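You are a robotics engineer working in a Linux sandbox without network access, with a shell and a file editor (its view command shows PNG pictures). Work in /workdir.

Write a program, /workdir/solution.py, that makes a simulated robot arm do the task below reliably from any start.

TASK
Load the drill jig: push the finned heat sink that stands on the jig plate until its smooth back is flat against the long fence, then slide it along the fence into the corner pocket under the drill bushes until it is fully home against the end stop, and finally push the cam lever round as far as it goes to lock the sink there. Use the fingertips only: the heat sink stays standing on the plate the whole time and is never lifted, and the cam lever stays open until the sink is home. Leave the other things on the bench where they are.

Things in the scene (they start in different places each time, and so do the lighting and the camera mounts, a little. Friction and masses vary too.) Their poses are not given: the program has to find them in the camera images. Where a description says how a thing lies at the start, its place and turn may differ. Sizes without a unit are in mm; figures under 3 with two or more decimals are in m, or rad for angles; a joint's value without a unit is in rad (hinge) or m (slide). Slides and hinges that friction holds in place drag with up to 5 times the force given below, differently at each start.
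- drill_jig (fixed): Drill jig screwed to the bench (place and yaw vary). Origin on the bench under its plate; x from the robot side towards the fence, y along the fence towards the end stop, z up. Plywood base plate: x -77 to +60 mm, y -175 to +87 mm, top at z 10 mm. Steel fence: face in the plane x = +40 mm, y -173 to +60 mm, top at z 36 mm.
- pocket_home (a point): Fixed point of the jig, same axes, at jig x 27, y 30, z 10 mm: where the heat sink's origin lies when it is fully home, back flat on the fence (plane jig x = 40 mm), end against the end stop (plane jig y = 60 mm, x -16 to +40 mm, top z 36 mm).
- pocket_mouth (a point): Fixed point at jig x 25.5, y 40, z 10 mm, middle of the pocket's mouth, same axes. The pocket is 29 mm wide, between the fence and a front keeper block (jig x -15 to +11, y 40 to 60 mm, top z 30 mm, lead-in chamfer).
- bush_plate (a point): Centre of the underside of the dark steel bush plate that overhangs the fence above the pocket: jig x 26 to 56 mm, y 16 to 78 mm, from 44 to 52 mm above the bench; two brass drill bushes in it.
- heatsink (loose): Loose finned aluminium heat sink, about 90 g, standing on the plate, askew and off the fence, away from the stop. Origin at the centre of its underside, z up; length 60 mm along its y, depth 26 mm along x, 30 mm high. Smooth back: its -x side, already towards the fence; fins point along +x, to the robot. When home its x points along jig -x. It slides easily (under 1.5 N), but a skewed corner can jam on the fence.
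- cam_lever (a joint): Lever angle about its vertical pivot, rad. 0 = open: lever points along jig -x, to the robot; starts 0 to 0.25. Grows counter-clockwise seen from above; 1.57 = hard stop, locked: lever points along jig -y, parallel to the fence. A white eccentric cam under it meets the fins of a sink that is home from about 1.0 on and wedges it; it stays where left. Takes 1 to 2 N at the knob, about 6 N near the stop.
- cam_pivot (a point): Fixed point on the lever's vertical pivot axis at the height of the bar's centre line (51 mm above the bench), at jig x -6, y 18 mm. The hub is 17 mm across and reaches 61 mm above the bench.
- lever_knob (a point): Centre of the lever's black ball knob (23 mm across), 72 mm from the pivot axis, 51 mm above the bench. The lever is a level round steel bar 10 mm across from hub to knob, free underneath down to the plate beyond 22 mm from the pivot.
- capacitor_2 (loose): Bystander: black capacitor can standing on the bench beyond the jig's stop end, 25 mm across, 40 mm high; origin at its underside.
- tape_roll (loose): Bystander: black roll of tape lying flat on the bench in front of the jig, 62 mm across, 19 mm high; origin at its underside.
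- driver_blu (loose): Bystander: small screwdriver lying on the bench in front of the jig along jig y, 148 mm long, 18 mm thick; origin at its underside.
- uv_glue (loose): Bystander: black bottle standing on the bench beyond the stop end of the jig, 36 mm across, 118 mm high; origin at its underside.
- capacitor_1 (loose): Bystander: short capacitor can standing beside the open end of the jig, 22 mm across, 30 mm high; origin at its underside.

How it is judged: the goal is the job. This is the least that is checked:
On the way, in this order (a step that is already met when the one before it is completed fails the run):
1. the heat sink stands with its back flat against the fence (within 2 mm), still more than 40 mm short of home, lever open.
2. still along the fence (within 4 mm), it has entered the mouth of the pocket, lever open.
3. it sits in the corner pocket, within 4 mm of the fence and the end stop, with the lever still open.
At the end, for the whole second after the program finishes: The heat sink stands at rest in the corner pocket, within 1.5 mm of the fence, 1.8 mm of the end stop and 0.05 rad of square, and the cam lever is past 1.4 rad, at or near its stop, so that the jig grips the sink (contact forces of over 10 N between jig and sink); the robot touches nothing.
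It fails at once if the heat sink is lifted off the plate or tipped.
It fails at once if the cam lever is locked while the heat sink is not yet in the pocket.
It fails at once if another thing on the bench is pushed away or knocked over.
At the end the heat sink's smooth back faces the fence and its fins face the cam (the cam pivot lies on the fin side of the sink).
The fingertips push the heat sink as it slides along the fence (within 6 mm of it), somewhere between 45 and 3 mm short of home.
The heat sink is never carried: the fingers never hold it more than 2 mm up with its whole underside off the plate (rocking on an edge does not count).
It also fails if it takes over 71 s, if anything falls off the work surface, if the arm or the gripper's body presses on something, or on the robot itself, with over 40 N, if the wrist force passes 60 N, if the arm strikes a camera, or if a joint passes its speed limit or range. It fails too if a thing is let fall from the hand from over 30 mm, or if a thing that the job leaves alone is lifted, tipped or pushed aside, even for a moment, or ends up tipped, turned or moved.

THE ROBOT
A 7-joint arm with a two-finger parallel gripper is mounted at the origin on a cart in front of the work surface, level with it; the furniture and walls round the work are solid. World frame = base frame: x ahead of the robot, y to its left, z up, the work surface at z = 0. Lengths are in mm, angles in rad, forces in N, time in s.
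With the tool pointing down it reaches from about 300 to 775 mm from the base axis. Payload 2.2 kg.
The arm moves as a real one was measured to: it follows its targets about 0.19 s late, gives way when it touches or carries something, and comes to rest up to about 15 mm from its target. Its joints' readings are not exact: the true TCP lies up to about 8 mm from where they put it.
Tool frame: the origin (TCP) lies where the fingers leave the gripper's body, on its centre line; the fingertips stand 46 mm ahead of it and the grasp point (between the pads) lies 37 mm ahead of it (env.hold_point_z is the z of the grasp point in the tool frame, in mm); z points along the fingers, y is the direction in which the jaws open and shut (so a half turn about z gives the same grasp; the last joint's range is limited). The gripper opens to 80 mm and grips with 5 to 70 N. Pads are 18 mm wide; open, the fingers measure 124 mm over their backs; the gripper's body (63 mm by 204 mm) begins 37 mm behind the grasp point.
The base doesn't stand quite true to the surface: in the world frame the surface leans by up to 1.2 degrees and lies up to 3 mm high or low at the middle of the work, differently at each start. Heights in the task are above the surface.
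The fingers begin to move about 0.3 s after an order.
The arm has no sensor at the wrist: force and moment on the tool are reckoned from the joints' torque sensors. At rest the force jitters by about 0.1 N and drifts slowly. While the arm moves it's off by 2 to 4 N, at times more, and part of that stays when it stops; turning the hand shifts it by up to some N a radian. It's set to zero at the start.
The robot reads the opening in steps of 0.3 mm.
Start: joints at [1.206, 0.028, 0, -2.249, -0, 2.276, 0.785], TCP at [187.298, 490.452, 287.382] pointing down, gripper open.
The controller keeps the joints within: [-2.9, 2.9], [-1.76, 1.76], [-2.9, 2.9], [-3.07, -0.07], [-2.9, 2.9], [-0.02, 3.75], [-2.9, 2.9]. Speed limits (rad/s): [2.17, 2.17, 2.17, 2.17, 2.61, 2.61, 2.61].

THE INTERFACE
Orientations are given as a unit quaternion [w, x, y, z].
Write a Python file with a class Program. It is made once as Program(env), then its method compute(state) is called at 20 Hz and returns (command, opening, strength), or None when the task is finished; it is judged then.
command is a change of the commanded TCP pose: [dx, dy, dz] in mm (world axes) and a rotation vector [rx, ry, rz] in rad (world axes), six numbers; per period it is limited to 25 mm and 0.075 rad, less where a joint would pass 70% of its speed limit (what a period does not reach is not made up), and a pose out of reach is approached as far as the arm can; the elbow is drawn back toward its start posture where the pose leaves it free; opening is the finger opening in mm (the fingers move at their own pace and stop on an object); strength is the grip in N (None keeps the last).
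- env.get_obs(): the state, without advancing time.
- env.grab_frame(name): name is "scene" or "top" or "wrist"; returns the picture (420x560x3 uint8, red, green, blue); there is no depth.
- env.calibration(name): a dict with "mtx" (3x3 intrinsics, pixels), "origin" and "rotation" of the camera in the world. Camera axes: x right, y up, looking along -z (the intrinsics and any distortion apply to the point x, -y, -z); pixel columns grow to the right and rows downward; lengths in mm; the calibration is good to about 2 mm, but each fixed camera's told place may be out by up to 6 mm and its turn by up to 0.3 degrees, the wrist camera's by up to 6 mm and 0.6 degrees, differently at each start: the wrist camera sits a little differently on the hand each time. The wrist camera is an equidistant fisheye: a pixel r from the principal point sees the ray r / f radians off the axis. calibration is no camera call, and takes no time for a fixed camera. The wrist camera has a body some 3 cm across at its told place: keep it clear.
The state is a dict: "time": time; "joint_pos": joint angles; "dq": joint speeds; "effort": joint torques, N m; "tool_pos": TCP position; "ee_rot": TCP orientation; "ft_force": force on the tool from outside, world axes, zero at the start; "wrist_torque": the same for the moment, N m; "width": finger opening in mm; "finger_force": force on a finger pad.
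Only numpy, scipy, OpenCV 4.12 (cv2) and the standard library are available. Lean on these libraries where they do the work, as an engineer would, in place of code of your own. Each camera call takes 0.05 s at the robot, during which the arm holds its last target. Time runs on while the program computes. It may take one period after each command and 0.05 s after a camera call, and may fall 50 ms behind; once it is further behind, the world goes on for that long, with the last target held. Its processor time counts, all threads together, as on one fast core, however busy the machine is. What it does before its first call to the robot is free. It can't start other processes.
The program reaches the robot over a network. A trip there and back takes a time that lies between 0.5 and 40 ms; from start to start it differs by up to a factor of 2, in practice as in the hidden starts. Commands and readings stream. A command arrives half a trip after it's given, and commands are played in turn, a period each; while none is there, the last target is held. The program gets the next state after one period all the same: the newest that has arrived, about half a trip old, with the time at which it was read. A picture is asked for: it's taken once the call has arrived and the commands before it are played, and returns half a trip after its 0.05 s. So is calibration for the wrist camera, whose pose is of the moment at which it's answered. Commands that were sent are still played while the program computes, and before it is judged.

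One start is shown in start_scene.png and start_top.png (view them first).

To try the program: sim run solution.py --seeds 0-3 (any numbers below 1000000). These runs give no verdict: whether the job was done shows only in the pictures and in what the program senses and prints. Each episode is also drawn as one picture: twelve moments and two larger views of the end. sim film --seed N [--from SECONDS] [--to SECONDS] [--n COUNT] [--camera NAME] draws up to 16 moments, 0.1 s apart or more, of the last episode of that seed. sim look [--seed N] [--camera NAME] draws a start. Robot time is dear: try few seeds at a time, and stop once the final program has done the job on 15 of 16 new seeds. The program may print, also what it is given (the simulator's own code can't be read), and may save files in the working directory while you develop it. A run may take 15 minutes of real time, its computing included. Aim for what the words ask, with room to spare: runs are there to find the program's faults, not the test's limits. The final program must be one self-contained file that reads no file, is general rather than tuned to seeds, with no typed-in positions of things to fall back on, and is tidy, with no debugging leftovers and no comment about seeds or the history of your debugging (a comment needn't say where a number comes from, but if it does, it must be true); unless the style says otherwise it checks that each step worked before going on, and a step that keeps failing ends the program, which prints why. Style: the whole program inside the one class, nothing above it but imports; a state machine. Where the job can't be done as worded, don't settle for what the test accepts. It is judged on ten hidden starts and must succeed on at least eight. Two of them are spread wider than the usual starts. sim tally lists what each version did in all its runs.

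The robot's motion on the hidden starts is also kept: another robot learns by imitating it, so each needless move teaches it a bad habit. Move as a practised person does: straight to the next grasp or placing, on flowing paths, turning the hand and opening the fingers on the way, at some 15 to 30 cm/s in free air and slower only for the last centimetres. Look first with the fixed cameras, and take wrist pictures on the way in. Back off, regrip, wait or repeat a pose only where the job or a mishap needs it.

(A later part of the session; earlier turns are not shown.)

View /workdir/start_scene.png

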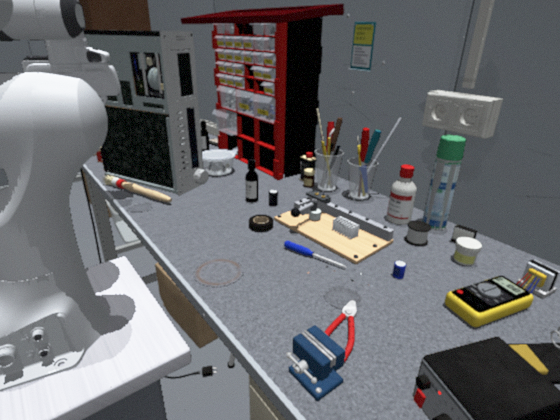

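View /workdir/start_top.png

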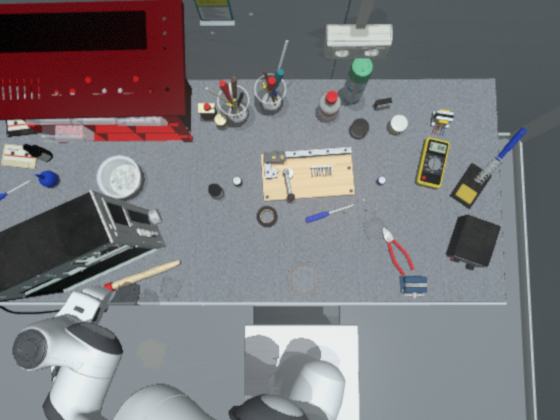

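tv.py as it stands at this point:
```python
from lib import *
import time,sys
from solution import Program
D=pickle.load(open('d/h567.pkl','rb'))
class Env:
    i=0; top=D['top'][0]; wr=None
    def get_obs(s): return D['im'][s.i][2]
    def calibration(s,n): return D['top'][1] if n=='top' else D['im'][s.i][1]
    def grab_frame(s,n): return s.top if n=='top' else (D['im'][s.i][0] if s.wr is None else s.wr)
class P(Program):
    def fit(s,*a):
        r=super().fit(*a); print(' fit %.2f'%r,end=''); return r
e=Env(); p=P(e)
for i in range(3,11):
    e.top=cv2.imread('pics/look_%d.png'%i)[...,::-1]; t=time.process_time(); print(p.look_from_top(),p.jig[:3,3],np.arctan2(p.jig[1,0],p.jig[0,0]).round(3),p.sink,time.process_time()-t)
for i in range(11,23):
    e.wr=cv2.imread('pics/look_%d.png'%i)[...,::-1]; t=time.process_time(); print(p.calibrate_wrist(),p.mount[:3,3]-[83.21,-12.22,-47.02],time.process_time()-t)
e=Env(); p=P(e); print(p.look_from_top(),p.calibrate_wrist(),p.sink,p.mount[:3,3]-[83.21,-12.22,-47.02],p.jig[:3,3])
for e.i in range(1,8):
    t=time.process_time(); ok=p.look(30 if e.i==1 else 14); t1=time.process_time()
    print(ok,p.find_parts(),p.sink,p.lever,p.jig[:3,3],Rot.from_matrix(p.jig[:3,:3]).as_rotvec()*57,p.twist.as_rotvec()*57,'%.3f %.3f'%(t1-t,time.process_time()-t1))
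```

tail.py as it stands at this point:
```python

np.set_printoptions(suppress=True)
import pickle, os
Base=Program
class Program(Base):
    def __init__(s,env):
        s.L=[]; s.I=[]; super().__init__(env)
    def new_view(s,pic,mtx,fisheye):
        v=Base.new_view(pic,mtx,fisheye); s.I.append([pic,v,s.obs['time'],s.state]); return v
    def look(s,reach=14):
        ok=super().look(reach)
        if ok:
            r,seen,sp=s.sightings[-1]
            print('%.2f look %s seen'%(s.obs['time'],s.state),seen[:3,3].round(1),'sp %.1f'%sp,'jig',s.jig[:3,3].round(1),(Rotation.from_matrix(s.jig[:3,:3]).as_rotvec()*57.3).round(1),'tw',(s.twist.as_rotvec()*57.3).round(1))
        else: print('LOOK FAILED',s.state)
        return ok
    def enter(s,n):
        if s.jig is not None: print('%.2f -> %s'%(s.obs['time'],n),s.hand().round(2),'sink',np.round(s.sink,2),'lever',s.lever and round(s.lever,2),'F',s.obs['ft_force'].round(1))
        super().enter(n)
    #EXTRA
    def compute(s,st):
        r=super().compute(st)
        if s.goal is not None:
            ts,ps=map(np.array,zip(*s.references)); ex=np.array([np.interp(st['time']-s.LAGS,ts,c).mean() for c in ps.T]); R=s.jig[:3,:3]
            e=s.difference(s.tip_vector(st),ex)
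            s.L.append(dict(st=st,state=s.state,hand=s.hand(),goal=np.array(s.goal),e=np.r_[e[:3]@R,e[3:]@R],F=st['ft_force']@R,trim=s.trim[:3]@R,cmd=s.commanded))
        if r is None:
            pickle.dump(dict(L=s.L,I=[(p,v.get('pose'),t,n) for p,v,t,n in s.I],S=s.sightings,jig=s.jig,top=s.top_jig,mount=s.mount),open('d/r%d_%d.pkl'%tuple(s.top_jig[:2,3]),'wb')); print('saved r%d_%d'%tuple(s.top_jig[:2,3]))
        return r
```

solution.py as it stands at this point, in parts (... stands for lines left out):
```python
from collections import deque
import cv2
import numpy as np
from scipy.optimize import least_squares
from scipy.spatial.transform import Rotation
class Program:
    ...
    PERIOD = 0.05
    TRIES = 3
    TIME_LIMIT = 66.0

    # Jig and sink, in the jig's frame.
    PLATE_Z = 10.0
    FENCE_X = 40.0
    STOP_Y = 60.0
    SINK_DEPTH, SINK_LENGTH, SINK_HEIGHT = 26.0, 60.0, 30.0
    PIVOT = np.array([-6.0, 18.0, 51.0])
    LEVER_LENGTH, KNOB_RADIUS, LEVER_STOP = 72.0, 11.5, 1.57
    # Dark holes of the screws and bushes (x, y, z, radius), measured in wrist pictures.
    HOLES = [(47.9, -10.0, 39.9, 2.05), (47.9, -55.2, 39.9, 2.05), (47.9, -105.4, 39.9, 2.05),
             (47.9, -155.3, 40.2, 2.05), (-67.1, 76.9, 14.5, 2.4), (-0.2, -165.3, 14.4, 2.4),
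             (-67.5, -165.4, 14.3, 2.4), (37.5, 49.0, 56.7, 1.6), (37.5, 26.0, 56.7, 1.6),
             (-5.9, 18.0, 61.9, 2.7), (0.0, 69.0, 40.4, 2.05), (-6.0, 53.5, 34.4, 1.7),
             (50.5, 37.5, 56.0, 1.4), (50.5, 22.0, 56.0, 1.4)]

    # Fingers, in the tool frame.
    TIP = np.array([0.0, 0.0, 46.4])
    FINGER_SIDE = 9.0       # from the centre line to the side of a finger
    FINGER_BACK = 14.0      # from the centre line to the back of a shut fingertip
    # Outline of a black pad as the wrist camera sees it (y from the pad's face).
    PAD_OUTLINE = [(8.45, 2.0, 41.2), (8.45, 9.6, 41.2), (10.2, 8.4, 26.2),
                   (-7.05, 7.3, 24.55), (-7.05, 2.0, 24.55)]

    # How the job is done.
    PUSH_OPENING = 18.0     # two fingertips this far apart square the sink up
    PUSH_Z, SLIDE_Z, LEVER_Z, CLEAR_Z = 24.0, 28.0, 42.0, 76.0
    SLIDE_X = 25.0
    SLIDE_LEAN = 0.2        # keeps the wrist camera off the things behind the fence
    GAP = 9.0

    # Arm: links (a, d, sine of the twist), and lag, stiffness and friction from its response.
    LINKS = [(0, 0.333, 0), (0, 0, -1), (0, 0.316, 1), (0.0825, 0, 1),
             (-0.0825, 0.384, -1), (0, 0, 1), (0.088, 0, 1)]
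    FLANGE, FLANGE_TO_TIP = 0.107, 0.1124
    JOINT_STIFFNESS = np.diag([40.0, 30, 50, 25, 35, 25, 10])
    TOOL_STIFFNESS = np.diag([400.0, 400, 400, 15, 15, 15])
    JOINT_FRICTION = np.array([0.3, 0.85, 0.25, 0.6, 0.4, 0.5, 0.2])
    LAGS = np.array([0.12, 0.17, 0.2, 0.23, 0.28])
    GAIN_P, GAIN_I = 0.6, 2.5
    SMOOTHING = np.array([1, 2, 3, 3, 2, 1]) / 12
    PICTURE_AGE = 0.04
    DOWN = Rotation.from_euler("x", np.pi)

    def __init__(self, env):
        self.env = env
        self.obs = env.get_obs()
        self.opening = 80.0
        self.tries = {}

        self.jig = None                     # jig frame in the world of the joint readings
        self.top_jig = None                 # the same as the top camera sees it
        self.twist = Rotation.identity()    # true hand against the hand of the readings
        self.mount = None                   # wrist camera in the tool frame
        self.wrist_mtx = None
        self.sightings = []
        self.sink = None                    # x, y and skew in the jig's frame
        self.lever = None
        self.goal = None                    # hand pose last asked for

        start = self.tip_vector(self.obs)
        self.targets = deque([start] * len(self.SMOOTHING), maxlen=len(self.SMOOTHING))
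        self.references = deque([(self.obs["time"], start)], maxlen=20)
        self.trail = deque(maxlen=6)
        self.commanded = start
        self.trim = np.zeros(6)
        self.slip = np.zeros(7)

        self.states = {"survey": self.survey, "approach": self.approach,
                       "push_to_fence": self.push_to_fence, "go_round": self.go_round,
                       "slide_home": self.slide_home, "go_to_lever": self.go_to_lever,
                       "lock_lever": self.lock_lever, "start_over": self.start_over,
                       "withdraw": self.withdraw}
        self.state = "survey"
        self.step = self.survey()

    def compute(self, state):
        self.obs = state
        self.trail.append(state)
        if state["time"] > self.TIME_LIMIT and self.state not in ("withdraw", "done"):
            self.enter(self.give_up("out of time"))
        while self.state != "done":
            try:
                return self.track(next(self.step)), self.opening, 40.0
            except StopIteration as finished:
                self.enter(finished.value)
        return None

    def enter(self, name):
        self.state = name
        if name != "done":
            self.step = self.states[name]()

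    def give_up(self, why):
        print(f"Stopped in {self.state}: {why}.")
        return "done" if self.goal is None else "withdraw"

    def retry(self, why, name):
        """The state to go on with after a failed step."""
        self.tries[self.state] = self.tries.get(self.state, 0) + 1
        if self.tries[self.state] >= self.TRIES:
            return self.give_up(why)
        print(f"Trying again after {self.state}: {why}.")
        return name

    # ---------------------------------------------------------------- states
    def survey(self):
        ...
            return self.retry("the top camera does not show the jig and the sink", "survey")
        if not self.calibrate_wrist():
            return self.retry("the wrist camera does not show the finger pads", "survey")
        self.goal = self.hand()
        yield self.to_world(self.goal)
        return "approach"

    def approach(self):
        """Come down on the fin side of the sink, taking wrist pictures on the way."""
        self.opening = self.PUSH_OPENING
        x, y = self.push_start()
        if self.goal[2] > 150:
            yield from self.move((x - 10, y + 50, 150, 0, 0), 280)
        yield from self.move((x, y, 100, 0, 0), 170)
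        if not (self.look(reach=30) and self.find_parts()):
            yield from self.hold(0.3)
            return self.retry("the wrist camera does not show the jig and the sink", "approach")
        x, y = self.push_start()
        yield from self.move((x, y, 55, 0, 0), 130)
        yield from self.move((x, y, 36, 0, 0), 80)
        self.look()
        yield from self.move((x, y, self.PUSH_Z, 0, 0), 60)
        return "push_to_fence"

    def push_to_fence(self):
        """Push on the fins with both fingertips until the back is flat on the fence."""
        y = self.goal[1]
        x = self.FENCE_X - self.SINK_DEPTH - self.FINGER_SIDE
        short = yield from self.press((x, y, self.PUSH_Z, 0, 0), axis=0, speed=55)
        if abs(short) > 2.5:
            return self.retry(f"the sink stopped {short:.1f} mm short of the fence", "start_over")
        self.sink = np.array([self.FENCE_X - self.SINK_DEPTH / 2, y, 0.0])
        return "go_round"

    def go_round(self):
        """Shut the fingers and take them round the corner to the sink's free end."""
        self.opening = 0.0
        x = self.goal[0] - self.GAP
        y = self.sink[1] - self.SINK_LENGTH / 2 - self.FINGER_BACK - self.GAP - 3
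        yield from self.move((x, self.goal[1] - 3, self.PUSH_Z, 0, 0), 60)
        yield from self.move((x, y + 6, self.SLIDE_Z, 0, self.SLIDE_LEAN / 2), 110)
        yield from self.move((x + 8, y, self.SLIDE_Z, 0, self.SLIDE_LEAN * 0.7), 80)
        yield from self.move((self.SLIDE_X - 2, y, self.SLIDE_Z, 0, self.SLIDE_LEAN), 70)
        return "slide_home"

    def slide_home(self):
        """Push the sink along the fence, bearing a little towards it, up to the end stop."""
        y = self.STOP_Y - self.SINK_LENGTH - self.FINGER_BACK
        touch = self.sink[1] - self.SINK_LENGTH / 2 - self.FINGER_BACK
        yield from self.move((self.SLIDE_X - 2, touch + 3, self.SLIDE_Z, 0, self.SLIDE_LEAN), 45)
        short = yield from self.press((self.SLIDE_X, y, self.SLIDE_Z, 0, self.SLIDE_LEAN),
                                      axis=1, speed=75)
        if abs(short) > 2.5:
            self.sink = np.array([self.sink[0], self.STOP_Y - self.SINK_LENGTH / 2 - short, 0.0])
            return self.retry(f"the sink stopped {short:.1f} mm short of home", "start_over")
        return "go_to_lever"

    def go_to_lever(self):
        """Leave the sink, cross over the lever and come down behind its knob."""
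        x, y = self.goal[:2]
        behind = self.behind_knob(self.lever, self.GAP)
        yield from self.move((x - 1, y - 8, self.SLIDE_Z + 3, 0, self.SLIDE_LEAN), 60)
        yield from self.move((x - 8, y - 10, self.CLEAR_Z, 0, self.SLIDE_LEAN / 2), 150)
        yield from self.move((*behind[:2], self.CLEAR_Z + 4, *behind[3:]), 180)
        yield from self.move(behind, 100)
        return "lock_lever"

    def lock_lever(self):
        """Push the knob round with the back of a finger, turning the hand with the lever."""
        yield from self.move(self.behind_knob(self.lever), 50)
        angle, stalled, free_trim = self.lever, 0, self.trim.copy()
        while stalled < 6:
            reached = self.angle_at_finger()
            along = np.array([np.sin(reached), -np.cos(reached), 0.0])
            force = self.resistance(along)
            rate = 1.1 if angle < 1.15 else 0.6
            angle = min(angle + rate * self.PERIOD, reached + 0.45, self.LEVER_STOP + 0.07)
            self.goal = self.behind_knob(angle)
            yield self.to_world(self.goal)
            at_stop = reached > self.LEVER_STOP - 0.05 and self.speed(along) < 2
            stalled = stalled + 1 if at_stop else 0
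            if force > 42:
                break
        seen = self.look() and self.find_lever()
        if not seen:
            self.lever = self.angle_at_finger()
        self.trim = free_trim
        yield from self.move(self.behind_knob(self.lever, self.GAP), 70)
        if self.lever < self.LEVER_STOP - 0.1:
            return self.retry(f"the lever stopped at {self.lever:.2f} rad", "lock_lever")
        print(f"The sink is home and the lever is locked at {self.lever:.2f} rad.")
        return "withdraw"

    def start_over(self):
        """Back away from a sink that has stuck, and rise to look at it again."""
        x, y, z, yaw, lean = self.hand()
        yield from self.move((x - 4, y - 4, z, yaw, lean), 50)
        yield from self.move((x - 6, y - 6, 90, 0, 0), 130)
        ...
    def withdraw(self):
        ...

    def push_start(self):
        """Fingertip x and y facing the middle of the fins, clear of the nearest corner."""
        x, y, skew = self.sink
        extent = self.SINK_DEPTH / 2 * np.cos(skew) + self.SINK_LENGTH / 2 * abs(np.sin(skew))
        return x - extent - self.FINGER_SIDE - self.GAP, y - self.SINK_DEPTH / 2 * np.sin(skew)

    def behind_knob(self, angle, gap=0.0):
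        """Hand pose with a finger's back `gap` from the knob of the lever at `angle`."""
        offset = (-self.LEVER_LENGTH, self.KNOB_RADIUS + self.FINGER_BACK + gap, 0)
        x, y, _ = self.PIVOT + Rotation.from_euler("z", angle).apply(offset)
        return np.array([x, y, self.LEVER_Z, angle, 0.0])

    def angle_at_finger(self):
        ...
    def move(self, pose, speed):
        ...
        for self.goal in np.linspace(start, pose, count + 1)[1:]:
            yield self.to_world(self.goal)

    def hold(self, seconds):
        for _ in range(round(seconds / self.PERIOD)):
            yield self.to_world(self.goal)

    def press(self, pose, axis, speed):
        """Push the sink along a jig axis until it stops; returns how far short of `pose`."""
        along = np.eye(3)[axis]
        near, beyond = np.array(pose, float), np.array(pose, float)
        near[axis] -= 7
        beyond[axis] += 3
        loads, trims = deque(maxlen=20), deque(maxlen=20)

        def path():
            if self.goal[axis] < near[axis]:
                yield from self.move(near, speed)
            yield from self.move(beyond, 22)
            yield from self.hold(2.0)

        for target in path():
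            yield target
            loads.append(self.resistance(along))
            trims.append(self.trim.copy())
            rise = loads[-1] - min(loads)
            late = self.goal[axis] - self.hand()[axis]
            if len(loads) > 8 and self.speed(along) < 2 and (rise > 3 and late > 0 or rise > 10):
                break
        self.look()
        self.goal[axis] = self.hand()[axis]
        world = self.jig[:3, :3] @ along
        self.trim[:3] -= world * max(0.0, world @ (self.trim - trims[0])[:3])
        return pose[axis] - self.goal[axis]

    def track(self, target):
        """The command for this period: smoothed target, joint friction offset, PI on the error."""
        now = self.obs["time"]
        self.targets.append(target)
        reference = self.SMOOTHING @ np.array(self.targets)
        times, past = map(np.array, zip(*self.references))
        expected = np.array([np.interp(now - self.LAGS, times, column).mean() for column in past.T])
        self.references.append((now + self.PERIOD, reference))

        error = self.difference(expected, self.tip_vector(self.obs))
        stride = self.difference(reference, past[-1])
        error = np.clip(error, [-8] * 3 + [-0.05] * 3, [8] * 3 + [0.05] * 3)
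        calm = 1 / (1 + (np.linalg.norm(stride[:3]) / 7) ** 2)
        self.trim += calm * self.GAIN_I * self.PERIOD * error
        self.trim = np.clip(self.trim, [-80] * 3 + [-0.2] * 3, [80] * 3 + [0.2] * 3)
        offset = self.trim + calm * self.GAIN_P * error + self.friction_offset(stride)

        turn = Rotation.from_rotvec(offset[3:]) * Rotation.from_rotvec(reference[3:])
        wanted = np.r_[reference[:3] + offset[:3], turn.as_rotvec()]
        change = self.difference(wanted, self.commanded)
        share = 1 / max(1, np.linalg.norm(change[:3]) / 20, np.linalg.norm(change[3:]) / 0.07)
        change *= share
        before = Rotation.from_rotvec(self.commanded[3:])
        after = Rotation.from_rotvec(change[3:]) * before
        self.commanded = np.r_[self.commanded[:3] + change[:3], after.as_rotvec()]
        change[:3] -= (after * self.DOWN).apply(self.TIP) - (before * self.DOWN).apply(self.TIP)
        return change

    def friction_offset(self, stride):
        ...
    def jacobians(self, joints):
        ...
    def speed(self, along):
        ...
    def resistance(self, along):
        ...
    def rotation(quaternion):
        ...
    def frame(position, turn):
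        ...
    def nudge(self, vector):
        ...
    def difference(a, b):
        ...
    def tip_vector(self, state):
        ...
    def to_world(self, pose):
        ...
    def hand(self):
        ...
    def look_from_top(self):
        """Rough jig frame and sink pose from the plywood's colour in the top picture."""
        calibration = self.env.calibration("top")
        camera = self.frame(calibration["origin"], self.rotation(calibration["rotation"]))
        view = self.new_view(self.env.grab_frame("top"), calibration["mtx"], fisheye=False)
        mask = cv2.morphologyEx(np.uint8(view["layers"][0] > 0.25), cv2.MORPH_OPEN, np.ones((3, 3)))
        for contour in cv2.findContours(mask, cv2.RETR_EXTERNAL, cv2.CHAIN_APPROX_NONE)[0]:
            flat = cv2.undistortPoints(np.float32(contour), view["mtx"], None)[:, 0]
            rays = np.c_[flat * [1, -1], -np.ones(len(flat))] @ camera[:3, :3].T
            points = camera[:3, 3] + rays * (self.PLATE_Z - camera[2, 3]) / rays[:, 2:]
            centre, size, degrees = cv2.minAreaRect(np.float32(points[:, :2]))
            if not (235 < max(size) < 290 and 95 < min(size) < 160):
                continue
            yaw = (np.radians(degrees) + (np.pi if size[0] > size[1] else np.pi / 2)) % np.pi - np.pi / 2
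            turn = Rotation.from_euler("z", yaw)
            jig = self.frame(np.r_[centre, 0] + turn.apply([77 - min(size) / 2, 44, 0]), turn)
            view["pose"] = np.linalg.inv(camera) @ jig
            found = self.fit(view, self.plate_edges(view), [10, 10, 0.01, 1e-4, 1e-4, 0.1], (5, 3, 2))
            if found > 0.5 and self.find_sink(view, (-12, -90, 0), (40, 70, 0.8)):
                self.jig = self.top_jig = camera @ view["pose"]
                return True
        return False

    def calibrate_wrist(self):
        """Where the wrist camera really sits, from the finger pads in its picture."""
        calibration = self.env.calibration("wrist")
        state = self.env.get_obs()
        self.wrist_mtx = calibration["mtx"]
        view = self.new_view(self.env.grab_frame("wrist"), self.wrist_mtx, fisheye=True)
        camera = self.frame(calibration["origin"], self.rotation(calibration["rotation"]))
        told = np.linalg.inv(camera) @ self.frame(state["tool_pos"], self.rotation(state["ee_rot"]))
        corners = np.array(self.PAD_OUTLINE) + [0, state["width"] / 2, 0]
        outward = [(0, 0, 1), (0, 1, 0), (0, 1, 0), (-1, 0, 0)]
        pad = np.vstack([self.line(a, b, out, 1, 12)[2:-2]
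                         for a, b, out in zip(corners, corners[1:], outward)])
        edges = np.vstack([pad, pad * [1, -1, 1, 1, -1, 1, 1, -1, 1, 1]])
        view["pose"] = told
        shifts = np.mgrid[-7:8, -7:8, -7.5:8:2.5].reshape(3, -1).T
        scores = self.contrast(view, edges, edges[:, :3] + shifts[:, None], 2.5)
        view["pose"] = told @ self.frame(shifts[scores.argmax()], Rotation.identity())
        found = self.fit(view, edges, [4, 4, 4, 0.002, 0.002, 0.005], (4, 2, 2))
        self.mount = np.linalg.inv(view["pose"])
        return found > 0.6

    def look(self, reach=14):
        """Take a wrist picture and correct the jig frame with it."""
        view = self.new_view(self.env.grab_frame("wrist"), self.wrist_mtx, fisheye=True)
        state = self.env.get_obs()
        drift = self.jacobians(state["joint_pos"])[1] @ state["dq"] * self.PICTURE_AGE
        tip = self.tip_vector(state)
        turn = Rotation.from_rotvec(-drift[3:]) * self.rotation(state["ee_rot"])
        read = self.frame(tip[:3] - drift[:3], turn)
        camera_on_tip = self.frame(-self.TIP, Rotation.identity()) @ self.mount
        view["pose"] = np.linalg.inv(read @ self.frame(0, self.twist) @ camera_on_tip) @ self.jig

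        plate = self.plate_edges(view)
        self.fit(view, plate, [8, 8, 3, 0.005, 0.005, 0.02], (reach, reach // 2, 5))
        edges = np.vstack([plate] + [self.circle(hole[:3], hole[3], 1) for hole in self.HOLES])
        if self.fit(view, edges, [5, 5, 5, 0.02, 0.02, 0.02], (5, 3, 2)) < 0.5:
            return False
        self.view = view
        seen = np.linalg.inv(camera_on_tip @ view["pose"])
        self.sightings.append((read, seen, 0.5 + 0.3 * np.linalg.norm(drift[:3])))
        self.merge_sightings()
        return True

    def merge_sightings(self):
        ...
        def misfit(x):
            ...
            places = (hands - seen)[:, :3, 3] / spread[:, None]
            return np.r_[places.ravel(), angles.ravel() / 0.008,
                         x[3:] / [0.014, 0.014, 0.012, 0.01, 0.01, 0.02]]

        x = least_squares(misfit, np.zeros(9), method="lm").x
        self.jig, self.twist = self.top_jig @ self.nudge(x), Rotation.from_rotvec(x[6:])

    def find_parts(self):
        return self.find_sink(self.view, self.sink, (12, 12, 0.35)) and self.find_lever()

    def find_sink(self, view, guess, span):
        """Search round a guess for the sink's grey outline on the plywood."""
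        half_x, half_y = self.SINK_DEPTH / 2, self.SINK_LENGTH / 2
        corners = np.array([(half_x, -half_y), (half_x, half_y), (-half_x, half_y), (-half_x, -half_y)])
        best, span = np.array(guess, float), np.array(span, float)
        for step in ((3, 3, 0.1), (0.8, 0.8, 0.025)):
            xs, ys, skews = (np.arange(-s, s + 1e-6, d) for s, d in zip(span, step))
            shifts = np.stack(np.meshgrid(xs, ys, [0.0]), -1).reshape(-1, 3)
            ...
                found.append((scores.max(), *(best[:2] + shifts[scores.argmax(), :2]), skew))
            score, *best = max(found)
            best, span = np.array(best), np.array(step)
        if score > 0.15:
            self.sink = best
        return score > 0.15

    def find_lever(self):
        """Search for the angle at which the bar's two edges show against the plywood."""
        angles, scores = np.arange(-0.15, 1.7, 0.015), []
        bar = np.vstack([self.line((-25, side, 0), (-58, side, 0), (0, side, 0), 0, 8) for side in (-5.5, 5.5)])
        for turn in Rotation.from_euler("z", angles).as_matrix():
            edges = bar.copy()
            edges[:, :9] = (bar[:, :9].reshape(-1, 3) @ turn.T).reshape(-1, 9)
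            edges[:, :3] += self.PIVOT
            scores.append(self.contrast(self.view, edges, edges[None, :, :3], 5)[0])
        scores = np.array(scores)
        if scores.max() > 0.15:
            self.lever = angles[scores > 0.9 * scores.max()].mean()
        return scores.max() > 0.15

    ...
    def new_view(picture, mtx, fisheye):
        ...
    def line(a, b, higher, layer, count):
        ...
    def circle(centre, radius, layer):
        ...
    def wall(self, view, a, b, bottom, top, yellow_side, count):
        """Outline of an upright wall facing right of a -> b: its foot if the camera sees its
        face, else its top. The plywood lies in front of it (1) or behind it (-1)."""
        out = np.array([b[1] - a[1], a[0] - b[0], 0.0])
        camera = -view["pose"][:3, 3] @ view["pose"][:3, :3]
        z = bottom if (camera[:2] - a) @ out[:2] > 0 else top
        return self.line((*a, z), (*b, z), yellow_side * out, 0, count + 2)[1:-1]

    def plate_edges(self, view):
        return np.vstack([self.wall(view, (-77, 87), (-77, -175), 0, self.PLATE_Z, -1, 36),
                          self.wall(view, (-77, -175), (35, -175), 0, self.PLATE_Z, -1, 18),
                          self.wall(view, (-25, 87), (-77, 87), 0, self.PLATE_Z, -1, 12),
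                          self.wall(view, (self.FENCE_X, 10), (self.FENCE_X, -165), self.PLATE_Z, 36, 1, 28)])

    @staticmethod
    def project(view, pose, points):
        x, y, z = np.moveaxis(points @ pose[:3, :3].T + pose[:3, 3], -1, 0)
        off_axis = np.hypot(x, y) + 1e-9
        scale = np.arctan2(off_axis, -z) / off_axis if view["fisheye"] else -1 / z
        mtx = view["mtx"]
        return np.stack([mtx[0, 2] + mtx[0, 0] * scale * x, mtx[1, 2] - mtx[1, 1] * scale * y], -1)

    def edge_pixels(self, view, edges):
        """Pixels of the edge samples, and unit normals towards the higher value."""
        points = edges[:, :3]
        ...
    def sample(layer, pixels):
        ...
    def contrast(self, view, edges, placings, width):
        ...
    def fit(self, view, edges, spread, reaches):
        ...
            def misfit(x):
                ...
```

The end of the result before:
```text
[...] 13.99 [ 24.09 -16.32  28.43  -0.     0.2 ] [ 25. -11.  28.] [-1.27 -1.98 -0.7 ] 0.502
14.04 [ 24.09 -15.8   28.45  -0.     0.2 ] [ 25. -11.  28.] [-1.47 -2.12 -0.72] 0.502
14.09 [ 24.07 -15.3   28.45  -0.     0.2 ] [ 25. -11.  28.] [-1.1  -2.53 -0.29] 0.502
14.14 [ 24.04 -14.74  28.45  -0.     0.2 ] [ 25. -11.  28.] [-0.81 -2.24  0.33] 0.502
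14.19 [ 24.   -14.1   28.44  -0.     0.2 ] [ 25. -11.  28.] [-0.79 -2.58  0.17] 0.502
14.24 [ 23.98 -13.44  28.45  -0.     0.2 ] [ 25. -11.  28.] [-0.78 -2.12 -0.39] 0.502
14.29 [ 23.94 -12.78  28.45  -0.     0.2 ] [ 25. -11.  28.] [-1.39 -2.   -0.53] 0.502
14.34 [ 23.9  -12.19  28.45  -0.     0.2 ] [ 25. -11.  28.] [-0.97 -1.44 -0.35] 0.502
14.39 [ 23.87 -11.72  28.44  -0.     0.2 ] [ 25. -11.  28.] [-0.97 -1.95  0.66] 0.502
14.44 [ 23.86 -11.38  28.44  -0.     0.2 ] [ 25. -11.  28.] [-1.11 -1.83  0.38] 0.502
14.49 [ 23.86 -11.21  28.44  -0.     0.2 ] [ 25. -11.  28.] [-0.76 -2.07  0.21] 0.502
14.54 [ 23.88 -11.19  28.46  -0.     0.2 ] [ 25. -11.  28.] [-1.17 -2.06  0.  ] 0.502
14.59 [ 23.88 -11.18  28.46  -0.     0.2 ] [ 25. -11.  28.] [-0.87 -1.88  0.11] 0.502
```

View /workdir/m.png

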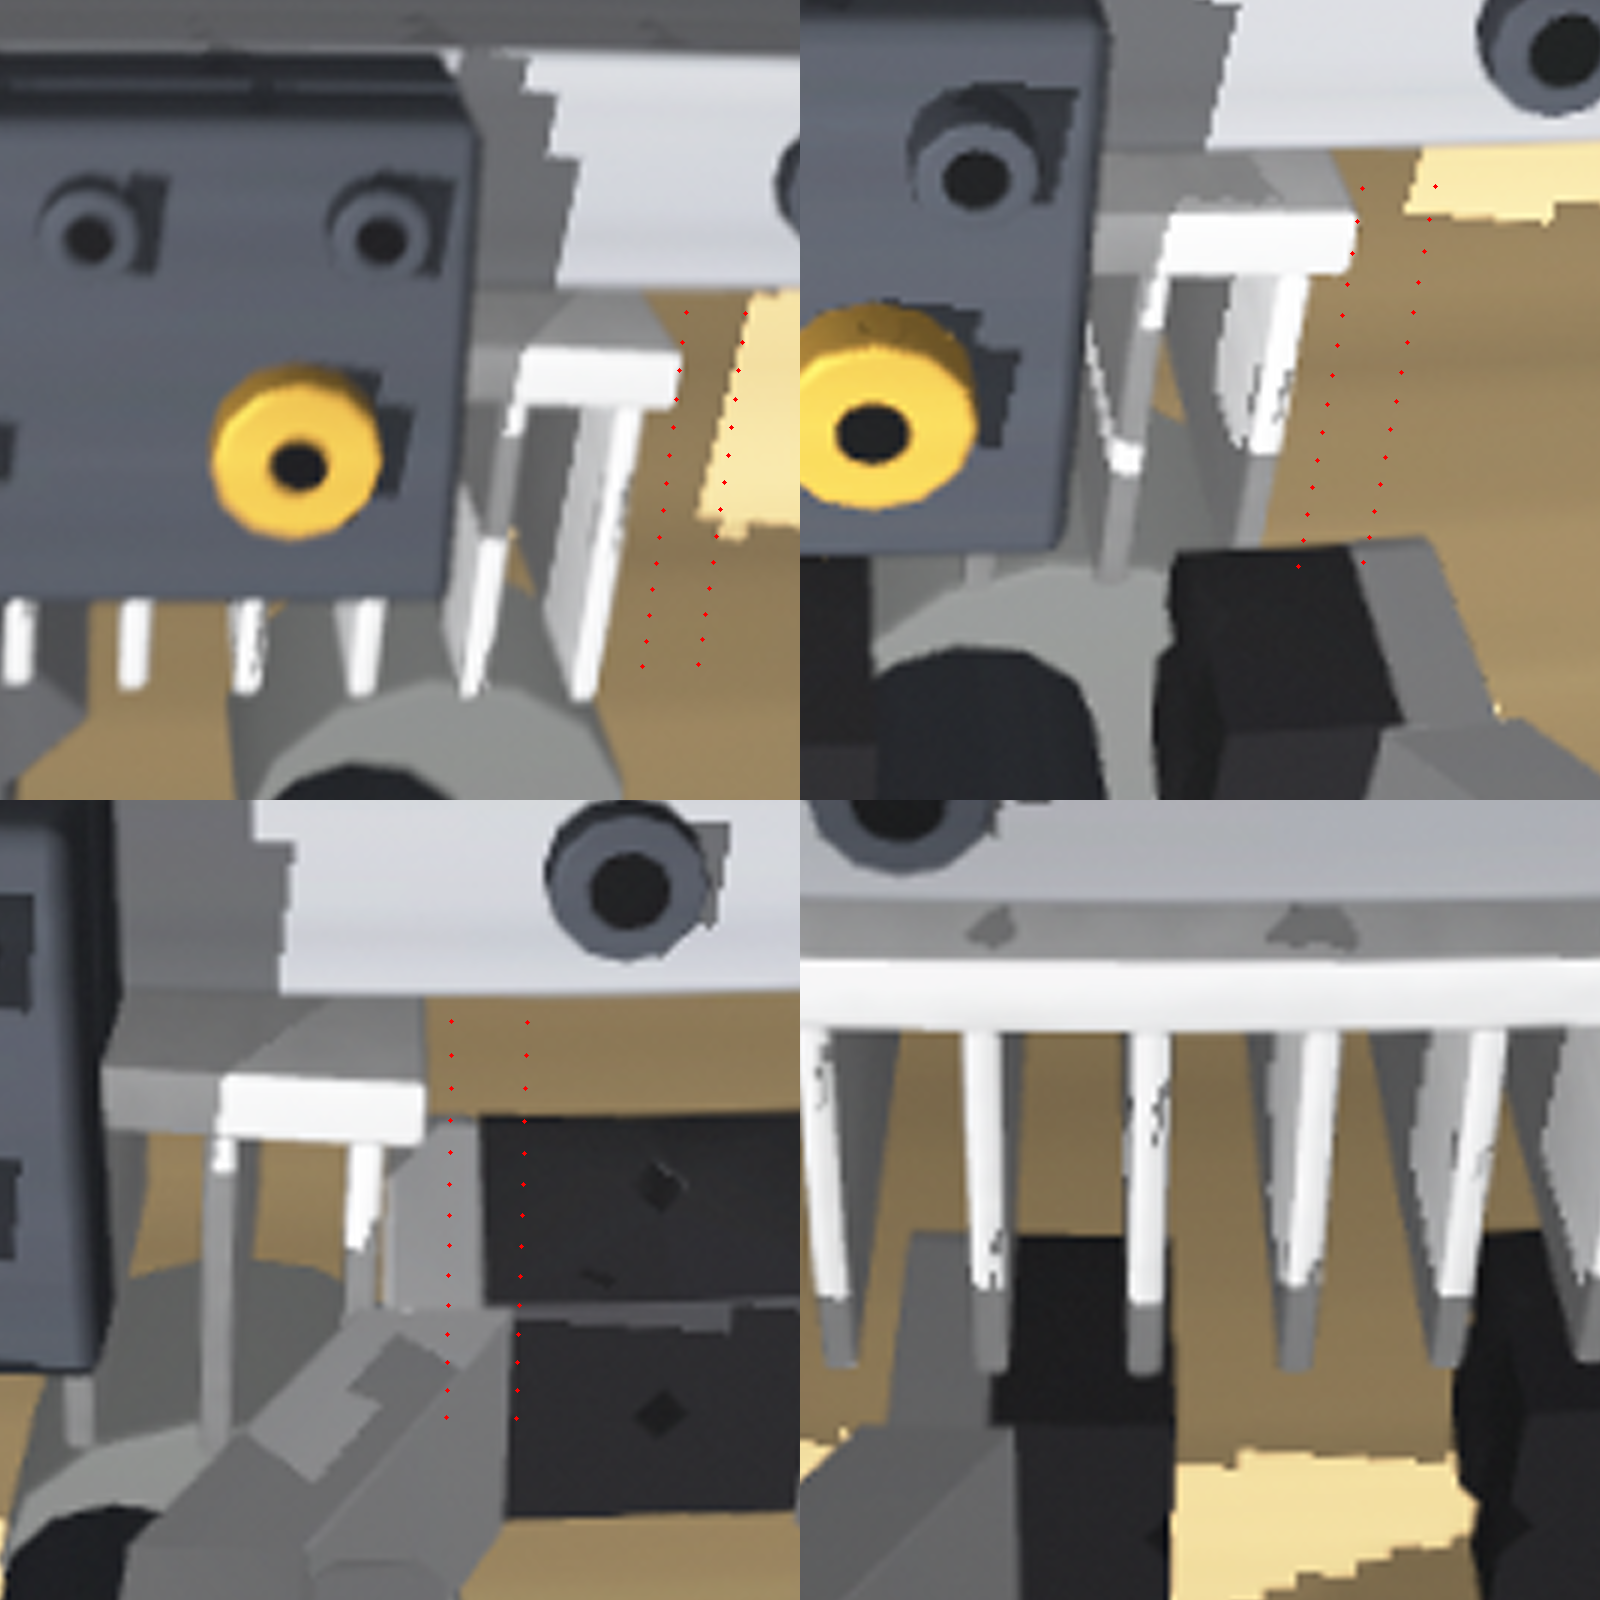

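```bash
cd /workdir; sim film --seed 2 --from 10.1 --to 14.6 --n 16 --camera wrist
```

```text
picture: /workdir/pics/part_0_2.png
```

View /workdir/pics/part_0_2.png

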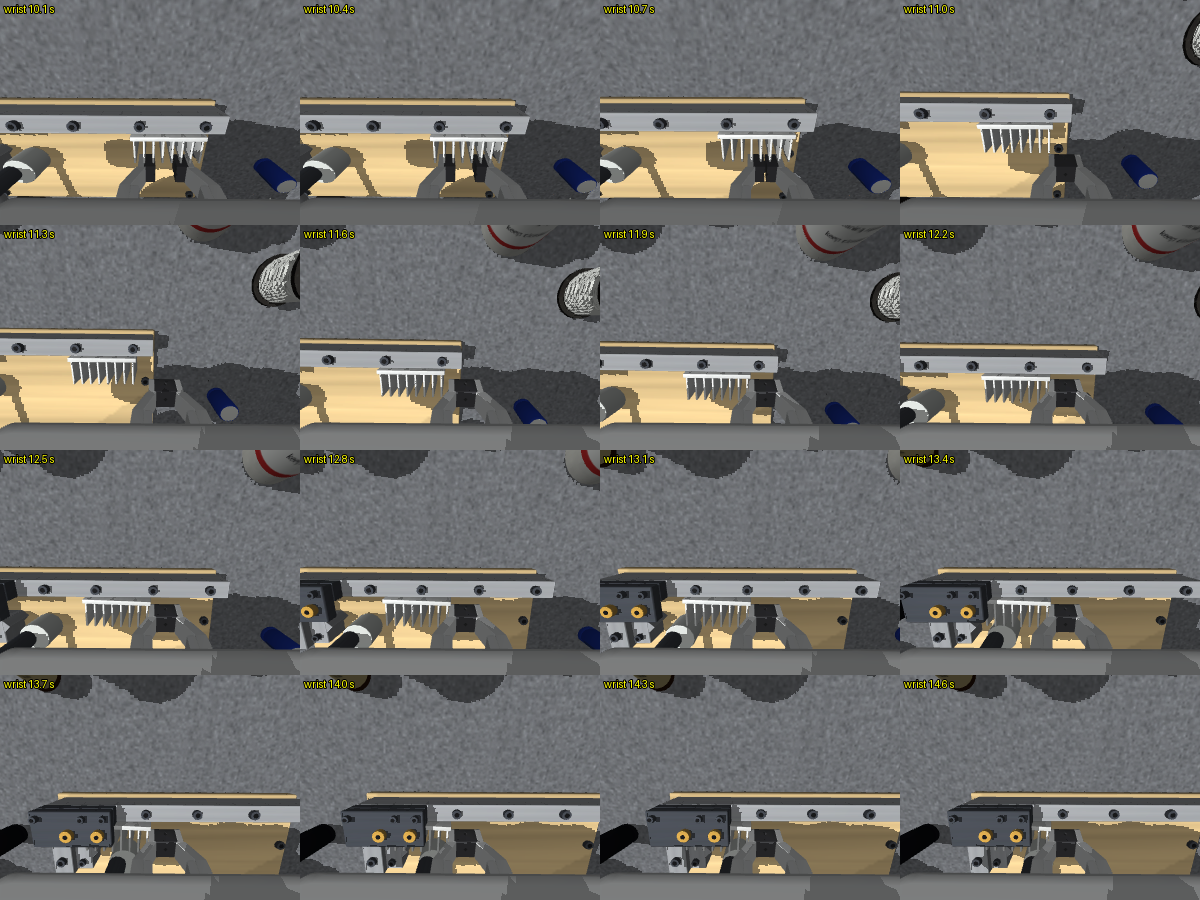

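```bash
cd /workdir; cat > ed.py <<'E'
import re
s=open('solution.py').read()
def rep(a,b):
    global s
    assert s.count(a)==1,a
    s=s.replace(a,b)
def method(name,new):
    global s
    m=re.search(r'    def %s\(.*?(?=\n    (def |@static|# ----))'%name,s,re.S); s=s[:m.start()]+new.strip('\n')+'\n'+s[m.end():]
rep('''    PAD_OUTLINE = [(8.45, 2.0, 41.2), (8.45, 9.6, 41.2), (10.2, 8.4, 26.2),
                   (-7.05, 7.3, 24.55), (-7.05, 2.0, 24.55)]''','''    PAD_OUTLINE = [(8.45, 2.0, 42.9), (8.45, 9.6, 42.9), (10.2, 8.4, 27.9),
                   (-7.05, 7.3, 26.25), (-7.05, 2.0, 26.25)]''')
rep("-7.5:8:2.5]","-10:6:2.5]")
rep("PICTURE_AGE = 0.04","PICTURE_AGE = 0.06      # s by which a picture is older than the state that comes with it")
rep("    PIVOT = np","    FIN_INSET = 3.0         # the outer fins stand this far in from the ends of the back\n    PIVOT = np")
rep("""    SLIDE_X = 25.0
""","""    SLIDE_X = (20.0, 26.0)  # the finger bears towards the fence as it slides the sink
    SLIDE_YAW = -0.03       # steers the sink's leading end to the fence
""")
rep("    GAP = 9.0\n","    GAP = 9.0\n    BUMP_FORCE, LEVER_FORCE = 20.0, 42.0\n")
method('compute','''
    def compute(self, state):
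        self.obs = state
        self.trail.append(state)
        self.watch()
        while self.state != "done":
            try:
                return self.track(next(self.step)), self.opening, 40.0
            except StopIteration as finished:
                self.enter(finished.value)
        return None

    def watch(self):
        """Break off a state if time is up or the hand meets something it should not."""
        if self.state in ("start_over", "withdraw", "done"):
            return
        bumped = self.state != "lock_lever" and np.linalg.norm(self.obs["ft_force"]) > self.BUMP_FORCE
        if self.obs["time"] > self.TIME_LIMIT:
            self.yield_to_contact()
            self.enter(self.give_up("out of time"))
        elif bumped:
            self.yield_to_contact()
            why = "the hand met something"
            self.enter(self.retry(why, "start_over") if self.sink_is_free() else self.give_up(why))
''')
method('approach','''
    def approach(self):
        """Come down on the fin side of the sink, taking wrist pictures on the way."""
        self.opening = self.PUSH_OPENING
        x, y = self.push_start()
        if self.goal[2] > 160:
            yield from self.move((max(x, -55) - 10, y + 50, 150, 0, 0), 280)
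        yield from self.move((max(x, -55), y, 100, 0, 0), 170)
        if not (self.look(reach=30) and self.find_parts()):
            yield from self.hold(0.3)
            return self.retry("the wrist camera does not show the jig and the sink", "approach")
        if not self.sink_is_free():
            return self.give_up("the sink stands too near the cam to be pushed to the fence")
        x, y = self.push_start()
        yield from self.move((x, y, 58, 0, 0), 130)
        yield from self.move((x, y, 38, 0, 0), 80)
        self.look()
        yield from self.move((x, y, self.PUSH_Z, 0, 0), 50)
        return "push_to_fence"
''')
method('push_to_fence','''
    def push_to_fence(self):
        """Push on the fins with both fingertips until the back is flat on the fence."""
        y = self.goal[1]
        x = self.FENCE_X - self.SINK_DEPTH - self.FINGER_SIDE
        short = yield from self.press((x, y, self.PUSH_Z, 0, 0), axis=0, speed=55)
        self.sink = np.array([self.FENCE_X - self.SINK_DEPTH / 2 - max(short, 0), y, 0.0])
        if abs(short) > 2.5:
            return self.retry(f"the push ended {short:.1f} mm short of the fence", "start_over")
        return "go_round"
''')
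method('go_round','''
    def go_round(self):
        """Shut the fingers and take them round the corner to the sink's free end."""
        x, middle = self.goal[0] - self.GAP - 2, self.goal[1]
        y = self.behind_sink() - self.GAP - 4
        yield from self.move((x, middle - 2, self.PUSH_Z + 1, 0, 0), 45)
        self.opening = 0.0
        yield from self.move(self.sliding(x, y + 5, 0.5), 100)
        yield from self.move(self.sliding(x + 9, y, 0.7), 70)
        yield from self.move(self.sliding(self.SLIDE_X[0], y), 60)
        return "slide_home"
''')
method('slide_home','''
    def slide_home(self):
        """Push the sink along the fence into the pocket, up to the end stop."""
        x = self.goal[0]
        home = self.STOP_Y - self.SINK_LENGTH + self.FIN_INSET - self.FINGER_BACK
        yield from self.move(self.sliding(x, self.behind_sink() + 2), 45)
        end = min(self.SLIDE_X[1], x + 0.06 * (home - self.goal[1]))
        short = yield from self.press(self.sliding(end, home), axis=1, speed=75)
        self.sink[1] = self.STOP_Y - self.SINK_LENGTH / 2 - short
        if abs(short) <= 2.5:
            return "go_to_lever"
        if short < 0:
            return self.give_up("the finger reached the pocket without meeting the sink")
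        # Pushing nearer the fin tips turns a caught leading corner towards the fence.
        y = self.behind_sink() - 6
        yield from self.move(self.sliding(self.goal[0], y), 40)
        yield from self.move(self.sliding(self.SLIDE_X[0] - 2, y), 40)
        return self.retry(f"the sink stopped {short:.1f} mm short of home",
                          "start_over" if self.sink_is_free() else "slide_home")
''')
method('go_to_lever','''
    def go_to_lever(self):
        """Leave the sink, cross over the lever and come down behind its knob."""
        x, y = self.goal[:2]
        behind = self.behind_knob(self.lever, self.GAP)
        yield from self.move(self.sliding(x - 2, y - 9), 45)
        yield from self.move((x - 6, y - 12, self.CLEAR_Z - 8, 0, self.SLIDE_LEAN / 2), 140)
        yield from self.move((x - 22, y - 4, self.CLEAR_Z, 0, self.SLIDE_LEAN / 3), 150)
        yield from self.move((*behind[:2], self.CLEAR_Z, *behind[3:]), 180)
        yield from self.move(behind, 90)
        return "lock_lever"
''')
method('lock_lever','''
    def lock_lever(self):
        """Push the knob round with the back of a finger, turning the hand with the lever."""
        yield from self.move(self.behind_knob(self.lever), 50)
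        angle, stalled = self.lever, 0
        for _ in range(round(8 / self.PERIOD)):
            reached = self.angle_at_finger()
            along = np.array([np.sin(reached), -np.cos(reached), 0.0])
            rate = 1.0 if angle < 1.2 else 0.6
            angle = min(angle + rate * self.PERIOD, reached + 0.5, self.LEVER_STOP + 0.08)
            self.goal = self.behind_knob(angle)
            yield self.to_world(self.goal)
            at_stop = reached > self.LEVER_STOP - 0.05 and self.speed(along) < 2
            stalled = stalled + 1 if at_stop else 0
            if stalled >= 5 or np.linalg.norm(self.obs["ft_force"]) > self.LEVER_FORCE:
                break
        seen = self.look() and self.find_lever(self.lever - 0.1, self.LEVER_STOP + 0.15)
        if not seen:
            self.lever = self.angle_at_finger()
        self.yield_to_contact()
        yield from self.move(self.behind_knob(self.lever, self.GAP + 3), 60)
        if self.lever < self.LEVER_STOP - 0.1:
            return self.retry(f"the lever stopped at {self.lever:.2f} rad", "lock_lever")
        print(f"The sink is home and the lever is locked at {self.lever:.2f} rad.")
        return "withdraw"
''')
rep('''    def behind_knob(''','''    def sink_is_free(self):
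        """Whether the fingers have room to reach the fins beside the cam and the lever."""
        return self.sink[1] < -45

    def behind_sink(self):
        """Fingertip y at which a finger's back touches the sink's last fin."""
        return self.sink[1] - self.SINK_LENGTH / 2 + self.FIN_INSET - self.FINGER_BACK

    def sliding(self, x, y, share=1.0):
        """Hand pose for the slide along the fence, or that share of the way turned to it."""
        return np.array([x, y, self.SLIDE_Z, share * self.SLIDE_YAW, share * self.SLIDE_LEAN])

    def behind_knob(''')
method('press','''
    def press(self, pose, axis, speed):
        """Push the sink along a jig axis until it stops; returns how far short of `pose`."""
        along = np.eye(3)[axis]
        near, beyond = np.array(pose, float), np.array(pose, float)
        near[axis] -= 8
        beyond[axis] += 4

        def path():
            if self.goal[axis] < near[axis]:
                yield from self.move(near, speed)
            yield from self.move(beyond, 25)
            yield from self.hold(1.5)

        loads = deque(maxlen=20)
        for target in path():
            yield target
            loads.append(self.resistance(along))
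            rise = loads[-1] - min(loads)
            if rise > 12 or (rise > 3 and len(loads) > 10 and self.speed(along) < 2):
                break
        self.look()
        self.yield_to_contact()
        return pose[axis] - self.goal[axis]

    def yield_to_contact(self):
        """Stop pushing: aim at where the hand is, with the trim that it had in free air."""
        if self.goal is not None:
            self.goal = self.hand()
            here = self.to_world(self.goal)
            self.targets.extend([here] * len(self.targets))
            self.references = deque([(self.obs["time"], here)], maxlen=20)
            self.trim, self.slip = self.free_trim.copy(), np.zeros(7)
''')
rep("        self.trim = np.zeros(6)\n","        self.trim = np.zeros(6)\n        self.free_trim = np.zeros(6)\n")
rep('''        self.trim = np.clip(self.trim, [-80] * 3 + [-0.2] * 3, [80] * 3 + [0.2] * 3)
''','''        limit = np.repeat((80, 0.2) if self.state == "lock_lever" else (16, 0.06), 3)
        self.trim = np.clip(self.trim, -limit, limit)
        if self.state != "lock_lever" and abs(error[:3]).max() < 1.5:
            self.free_trim += 0.1 * (self.trim - self.free_trim)
''')
method('find_parts','''
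    def find_parts(self):
        """The sink, and the first time also the lever, in the last wrist picture."""
        return (self.find_sink(self.view, self.sink, (15, 15, 0.5))
                and (self.lever is not None or self.find_lever(-0.15, 0.7)))
''')
rep("def find_lever(self):","def find_lever(self, lowest, highest):")
rep("np.arange(-0.15, 1.7, 0.015)","np.arange(lowest, highest, 0.015)")
rep("        self.sightings = []\n","        self.view = None                    # last good wrist picture\n        self.sightings = []\n")
method('plate_edges','''
    def plate_edges(self, view):
        """Where the plywood meets the bench and the fence."""
        top = self.PLATE_Z
        edges = [self.wall(view, (-77, 87), (-77, -175), 0, top, -1, 36),
                 self.wall(view, (-77, -175), (35, -175), 0, top, -1, 18),
                 self.wall(view, (-25, 87), (-77, 87), 0, top, -1, 12),
                 self.wall(view, (self.FENCE_X, 10), (self.FENCE_X, -165), top, 36, 1, 28)]
        if np.linalg.inv(view["pose"])[0, 3] > 70:
            edges.append(self.wall(view, (60, -175), (60, 87), 0, top, -1, 28))
        return np.vstack(edges)
''')
rep("(5, 3, 2)) < 0.5:","(5, 3, 2)) < 0.4:")
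open('solution.py','w').write(s)
E
python3 ed.py; python3 - <<'E'
s=open('/workdir/tail.py').read()
s=s.replace("    #EXTRA","""    def fit(s,*a):
        s.sc=super().fit(*a); return s.sc
    def find_lever(s,*a):
        r=super().find_lever(*a); print('   lever seen',r,s.lever,'finger',s.angle_at_finger()); return r
    #EXTRA""").replace("'sp %.1f'%sp","'sp %.1f fit %.2f'%(sp,s.sc)").replace("print('LOOK FAILED',s.state)","print('LOOK FAILED',s.state,s.sc)")
open('/workdir/tail.py','w').write(s)
E
cat solution.py tail.py > dev.py; sim run dev.py --seeds 4
```

```text
seed 4: ran (18.89 s, 0.28 s of it while the program computed)
  peaks (forces smoothed over 0.04 s; joint_speed as a share of its limit): {'wrist_N': 15.95, 'joint_speed': 0.41}
  printed:
    0.36 -> approach [-415.17  206.73  237.97    1.54   -0.01] sink [ -28.6  -103.6    -0.35] lever None F [ 0.2 -0.2  0.1]
    2.36 look approach seen [-79.4 -64.7 133.7] sp 3.5 fit 0.94 jig [523.4 154.2   6.6] [ -0.2  -0.3 -19. ] tw [ 0.1 -0.2  1.2]
       lever seen True 0.20999999999999966 finger 1.063115920179188
    3.02 look approach seen [ -65.4 -103.    67.6] sp 2.6 fit 0.97 jig [522.2 154.5   6.1] [ -0.3  -0.2 -19. ] tw [ 0.1 -0.2  1.3]
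    3.39 -> push_to_fence [ -71.47 -101.6    39.51   -0.      0.  ] sink [ -29.2  -106.4    -0.35] lever 0.21 F [3.5 5.3 0.4]
    5.44 look push_to_fence seen [  8.5 -92.9  33.2] sp 0.5 fit 0.41 jig [516.2 147.4  -3.4] [ -0.4  -0.3 -19.4] tw [-0.  -0.8  1.7]
    Trying again after push_to_fence: the push ended -3.4 mm short of the fence.
    5.44 -> start_over [  8.41 -93.14  32.9    0.    -0.02] sink [  27.   -101.94    0.  ] lever 0.21 F [-2.1  6.8  2.1]
    6.10 -> approach [  6.31 -94.02  43.15   0.01  -0.02] sink [  27.   -101.94    0.  ] lever 0.21 F [ 2.1  4.7 -2.1]
    6.15 look approach seen [   2.6 -101.1   41.7] sp 3.1 fit 0.70 jig [516.5 147.7  -3.1] [ -0.5  -0.1 -19.4] tw [-0.1 -0.8  1.8]
    6.82 look approach seen [  -4.9 -109.    64.8] sp 2.9 fit 0.83 jig [517.2 148.6  -1.9] [ -0.6   0.1 -19.4] tw [-0.2 -0.8  1.8]
    7.17 -> push_to_fence [  2.55 -99.56  36.53   0.01  -0.  ] sink [ 40.   -99.54  -0.18] lever 0.21 F [3.  4.9 0.5]
    7.83 look push_to_fence seen [   6.  -102.2   20.3] sp 0.5 fit 0.46 jig [518.3 150.7   0.6] [ -0.4  -0.2 -19.2] tw [ 0.  -0.5  1.6]
    7.83 -> go_round [   6.63 -100.35   22.25    0.     -0.  ] sink [ 27.   -97.28   0.  ] lever 0.21 F [-2.2  4.9  2.6]
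    9.05 -> slide_home [   1.27 -151.61   28.11   -0.02    0.12] sink [ 27.   -97.28   0.  ] lever 0.21 F [ 0.5  4.4 -0.5]
    12.15 look slide_home seen [27.6 -9.9 28.7] sp 0.5 fit 0.42 jig [517.3 151.   -0.5] [ -0.7  -0.1 -18.9] tw [-0.2 -0.6  1.4]
    12.15 -> go_to_lever [27.45 -9.77 28.56 -0.03  0.2 ] sink [27.   31.23  0.  ] lever 0.21 F [1.  1.7 1.3]
    13.82 -> lock_lever [-82.35  35.65  69.48   0.21   0.01] sink [27.   31.23  0.  ] lever 0.21 F [2.5 4.1 0.1]
    16.47 look lock_lever seen [-32.8 -57.3  35.9] sp 0.5 fit 0.54 jig [519.7 150.4   3.7] [ -0.3  -0.1 -19.5] tw [ 0.2 -0.5  2. ]
       lever seen True 1.5874999999999995 finger 1.5627700701885123
    The sink is home and the lever is locked at 1.59 rad.
    16.73 -> withdraw [-32.76 -57.06  38.11   1.66  -0.01] sink [27.   31.23  0.  ] lever 1.59 F [-1. -0.  0.]
    17.58 -> done [-42.52 -55.41 101.97   1.59   0.  ] sink [27.   31.23  0.  ] lever 1.59 F [2.  1.5 0.4]
    saved r510_157
seed 4 drawn, picture: /workdir/pics/film_5_4.png
1 run
```

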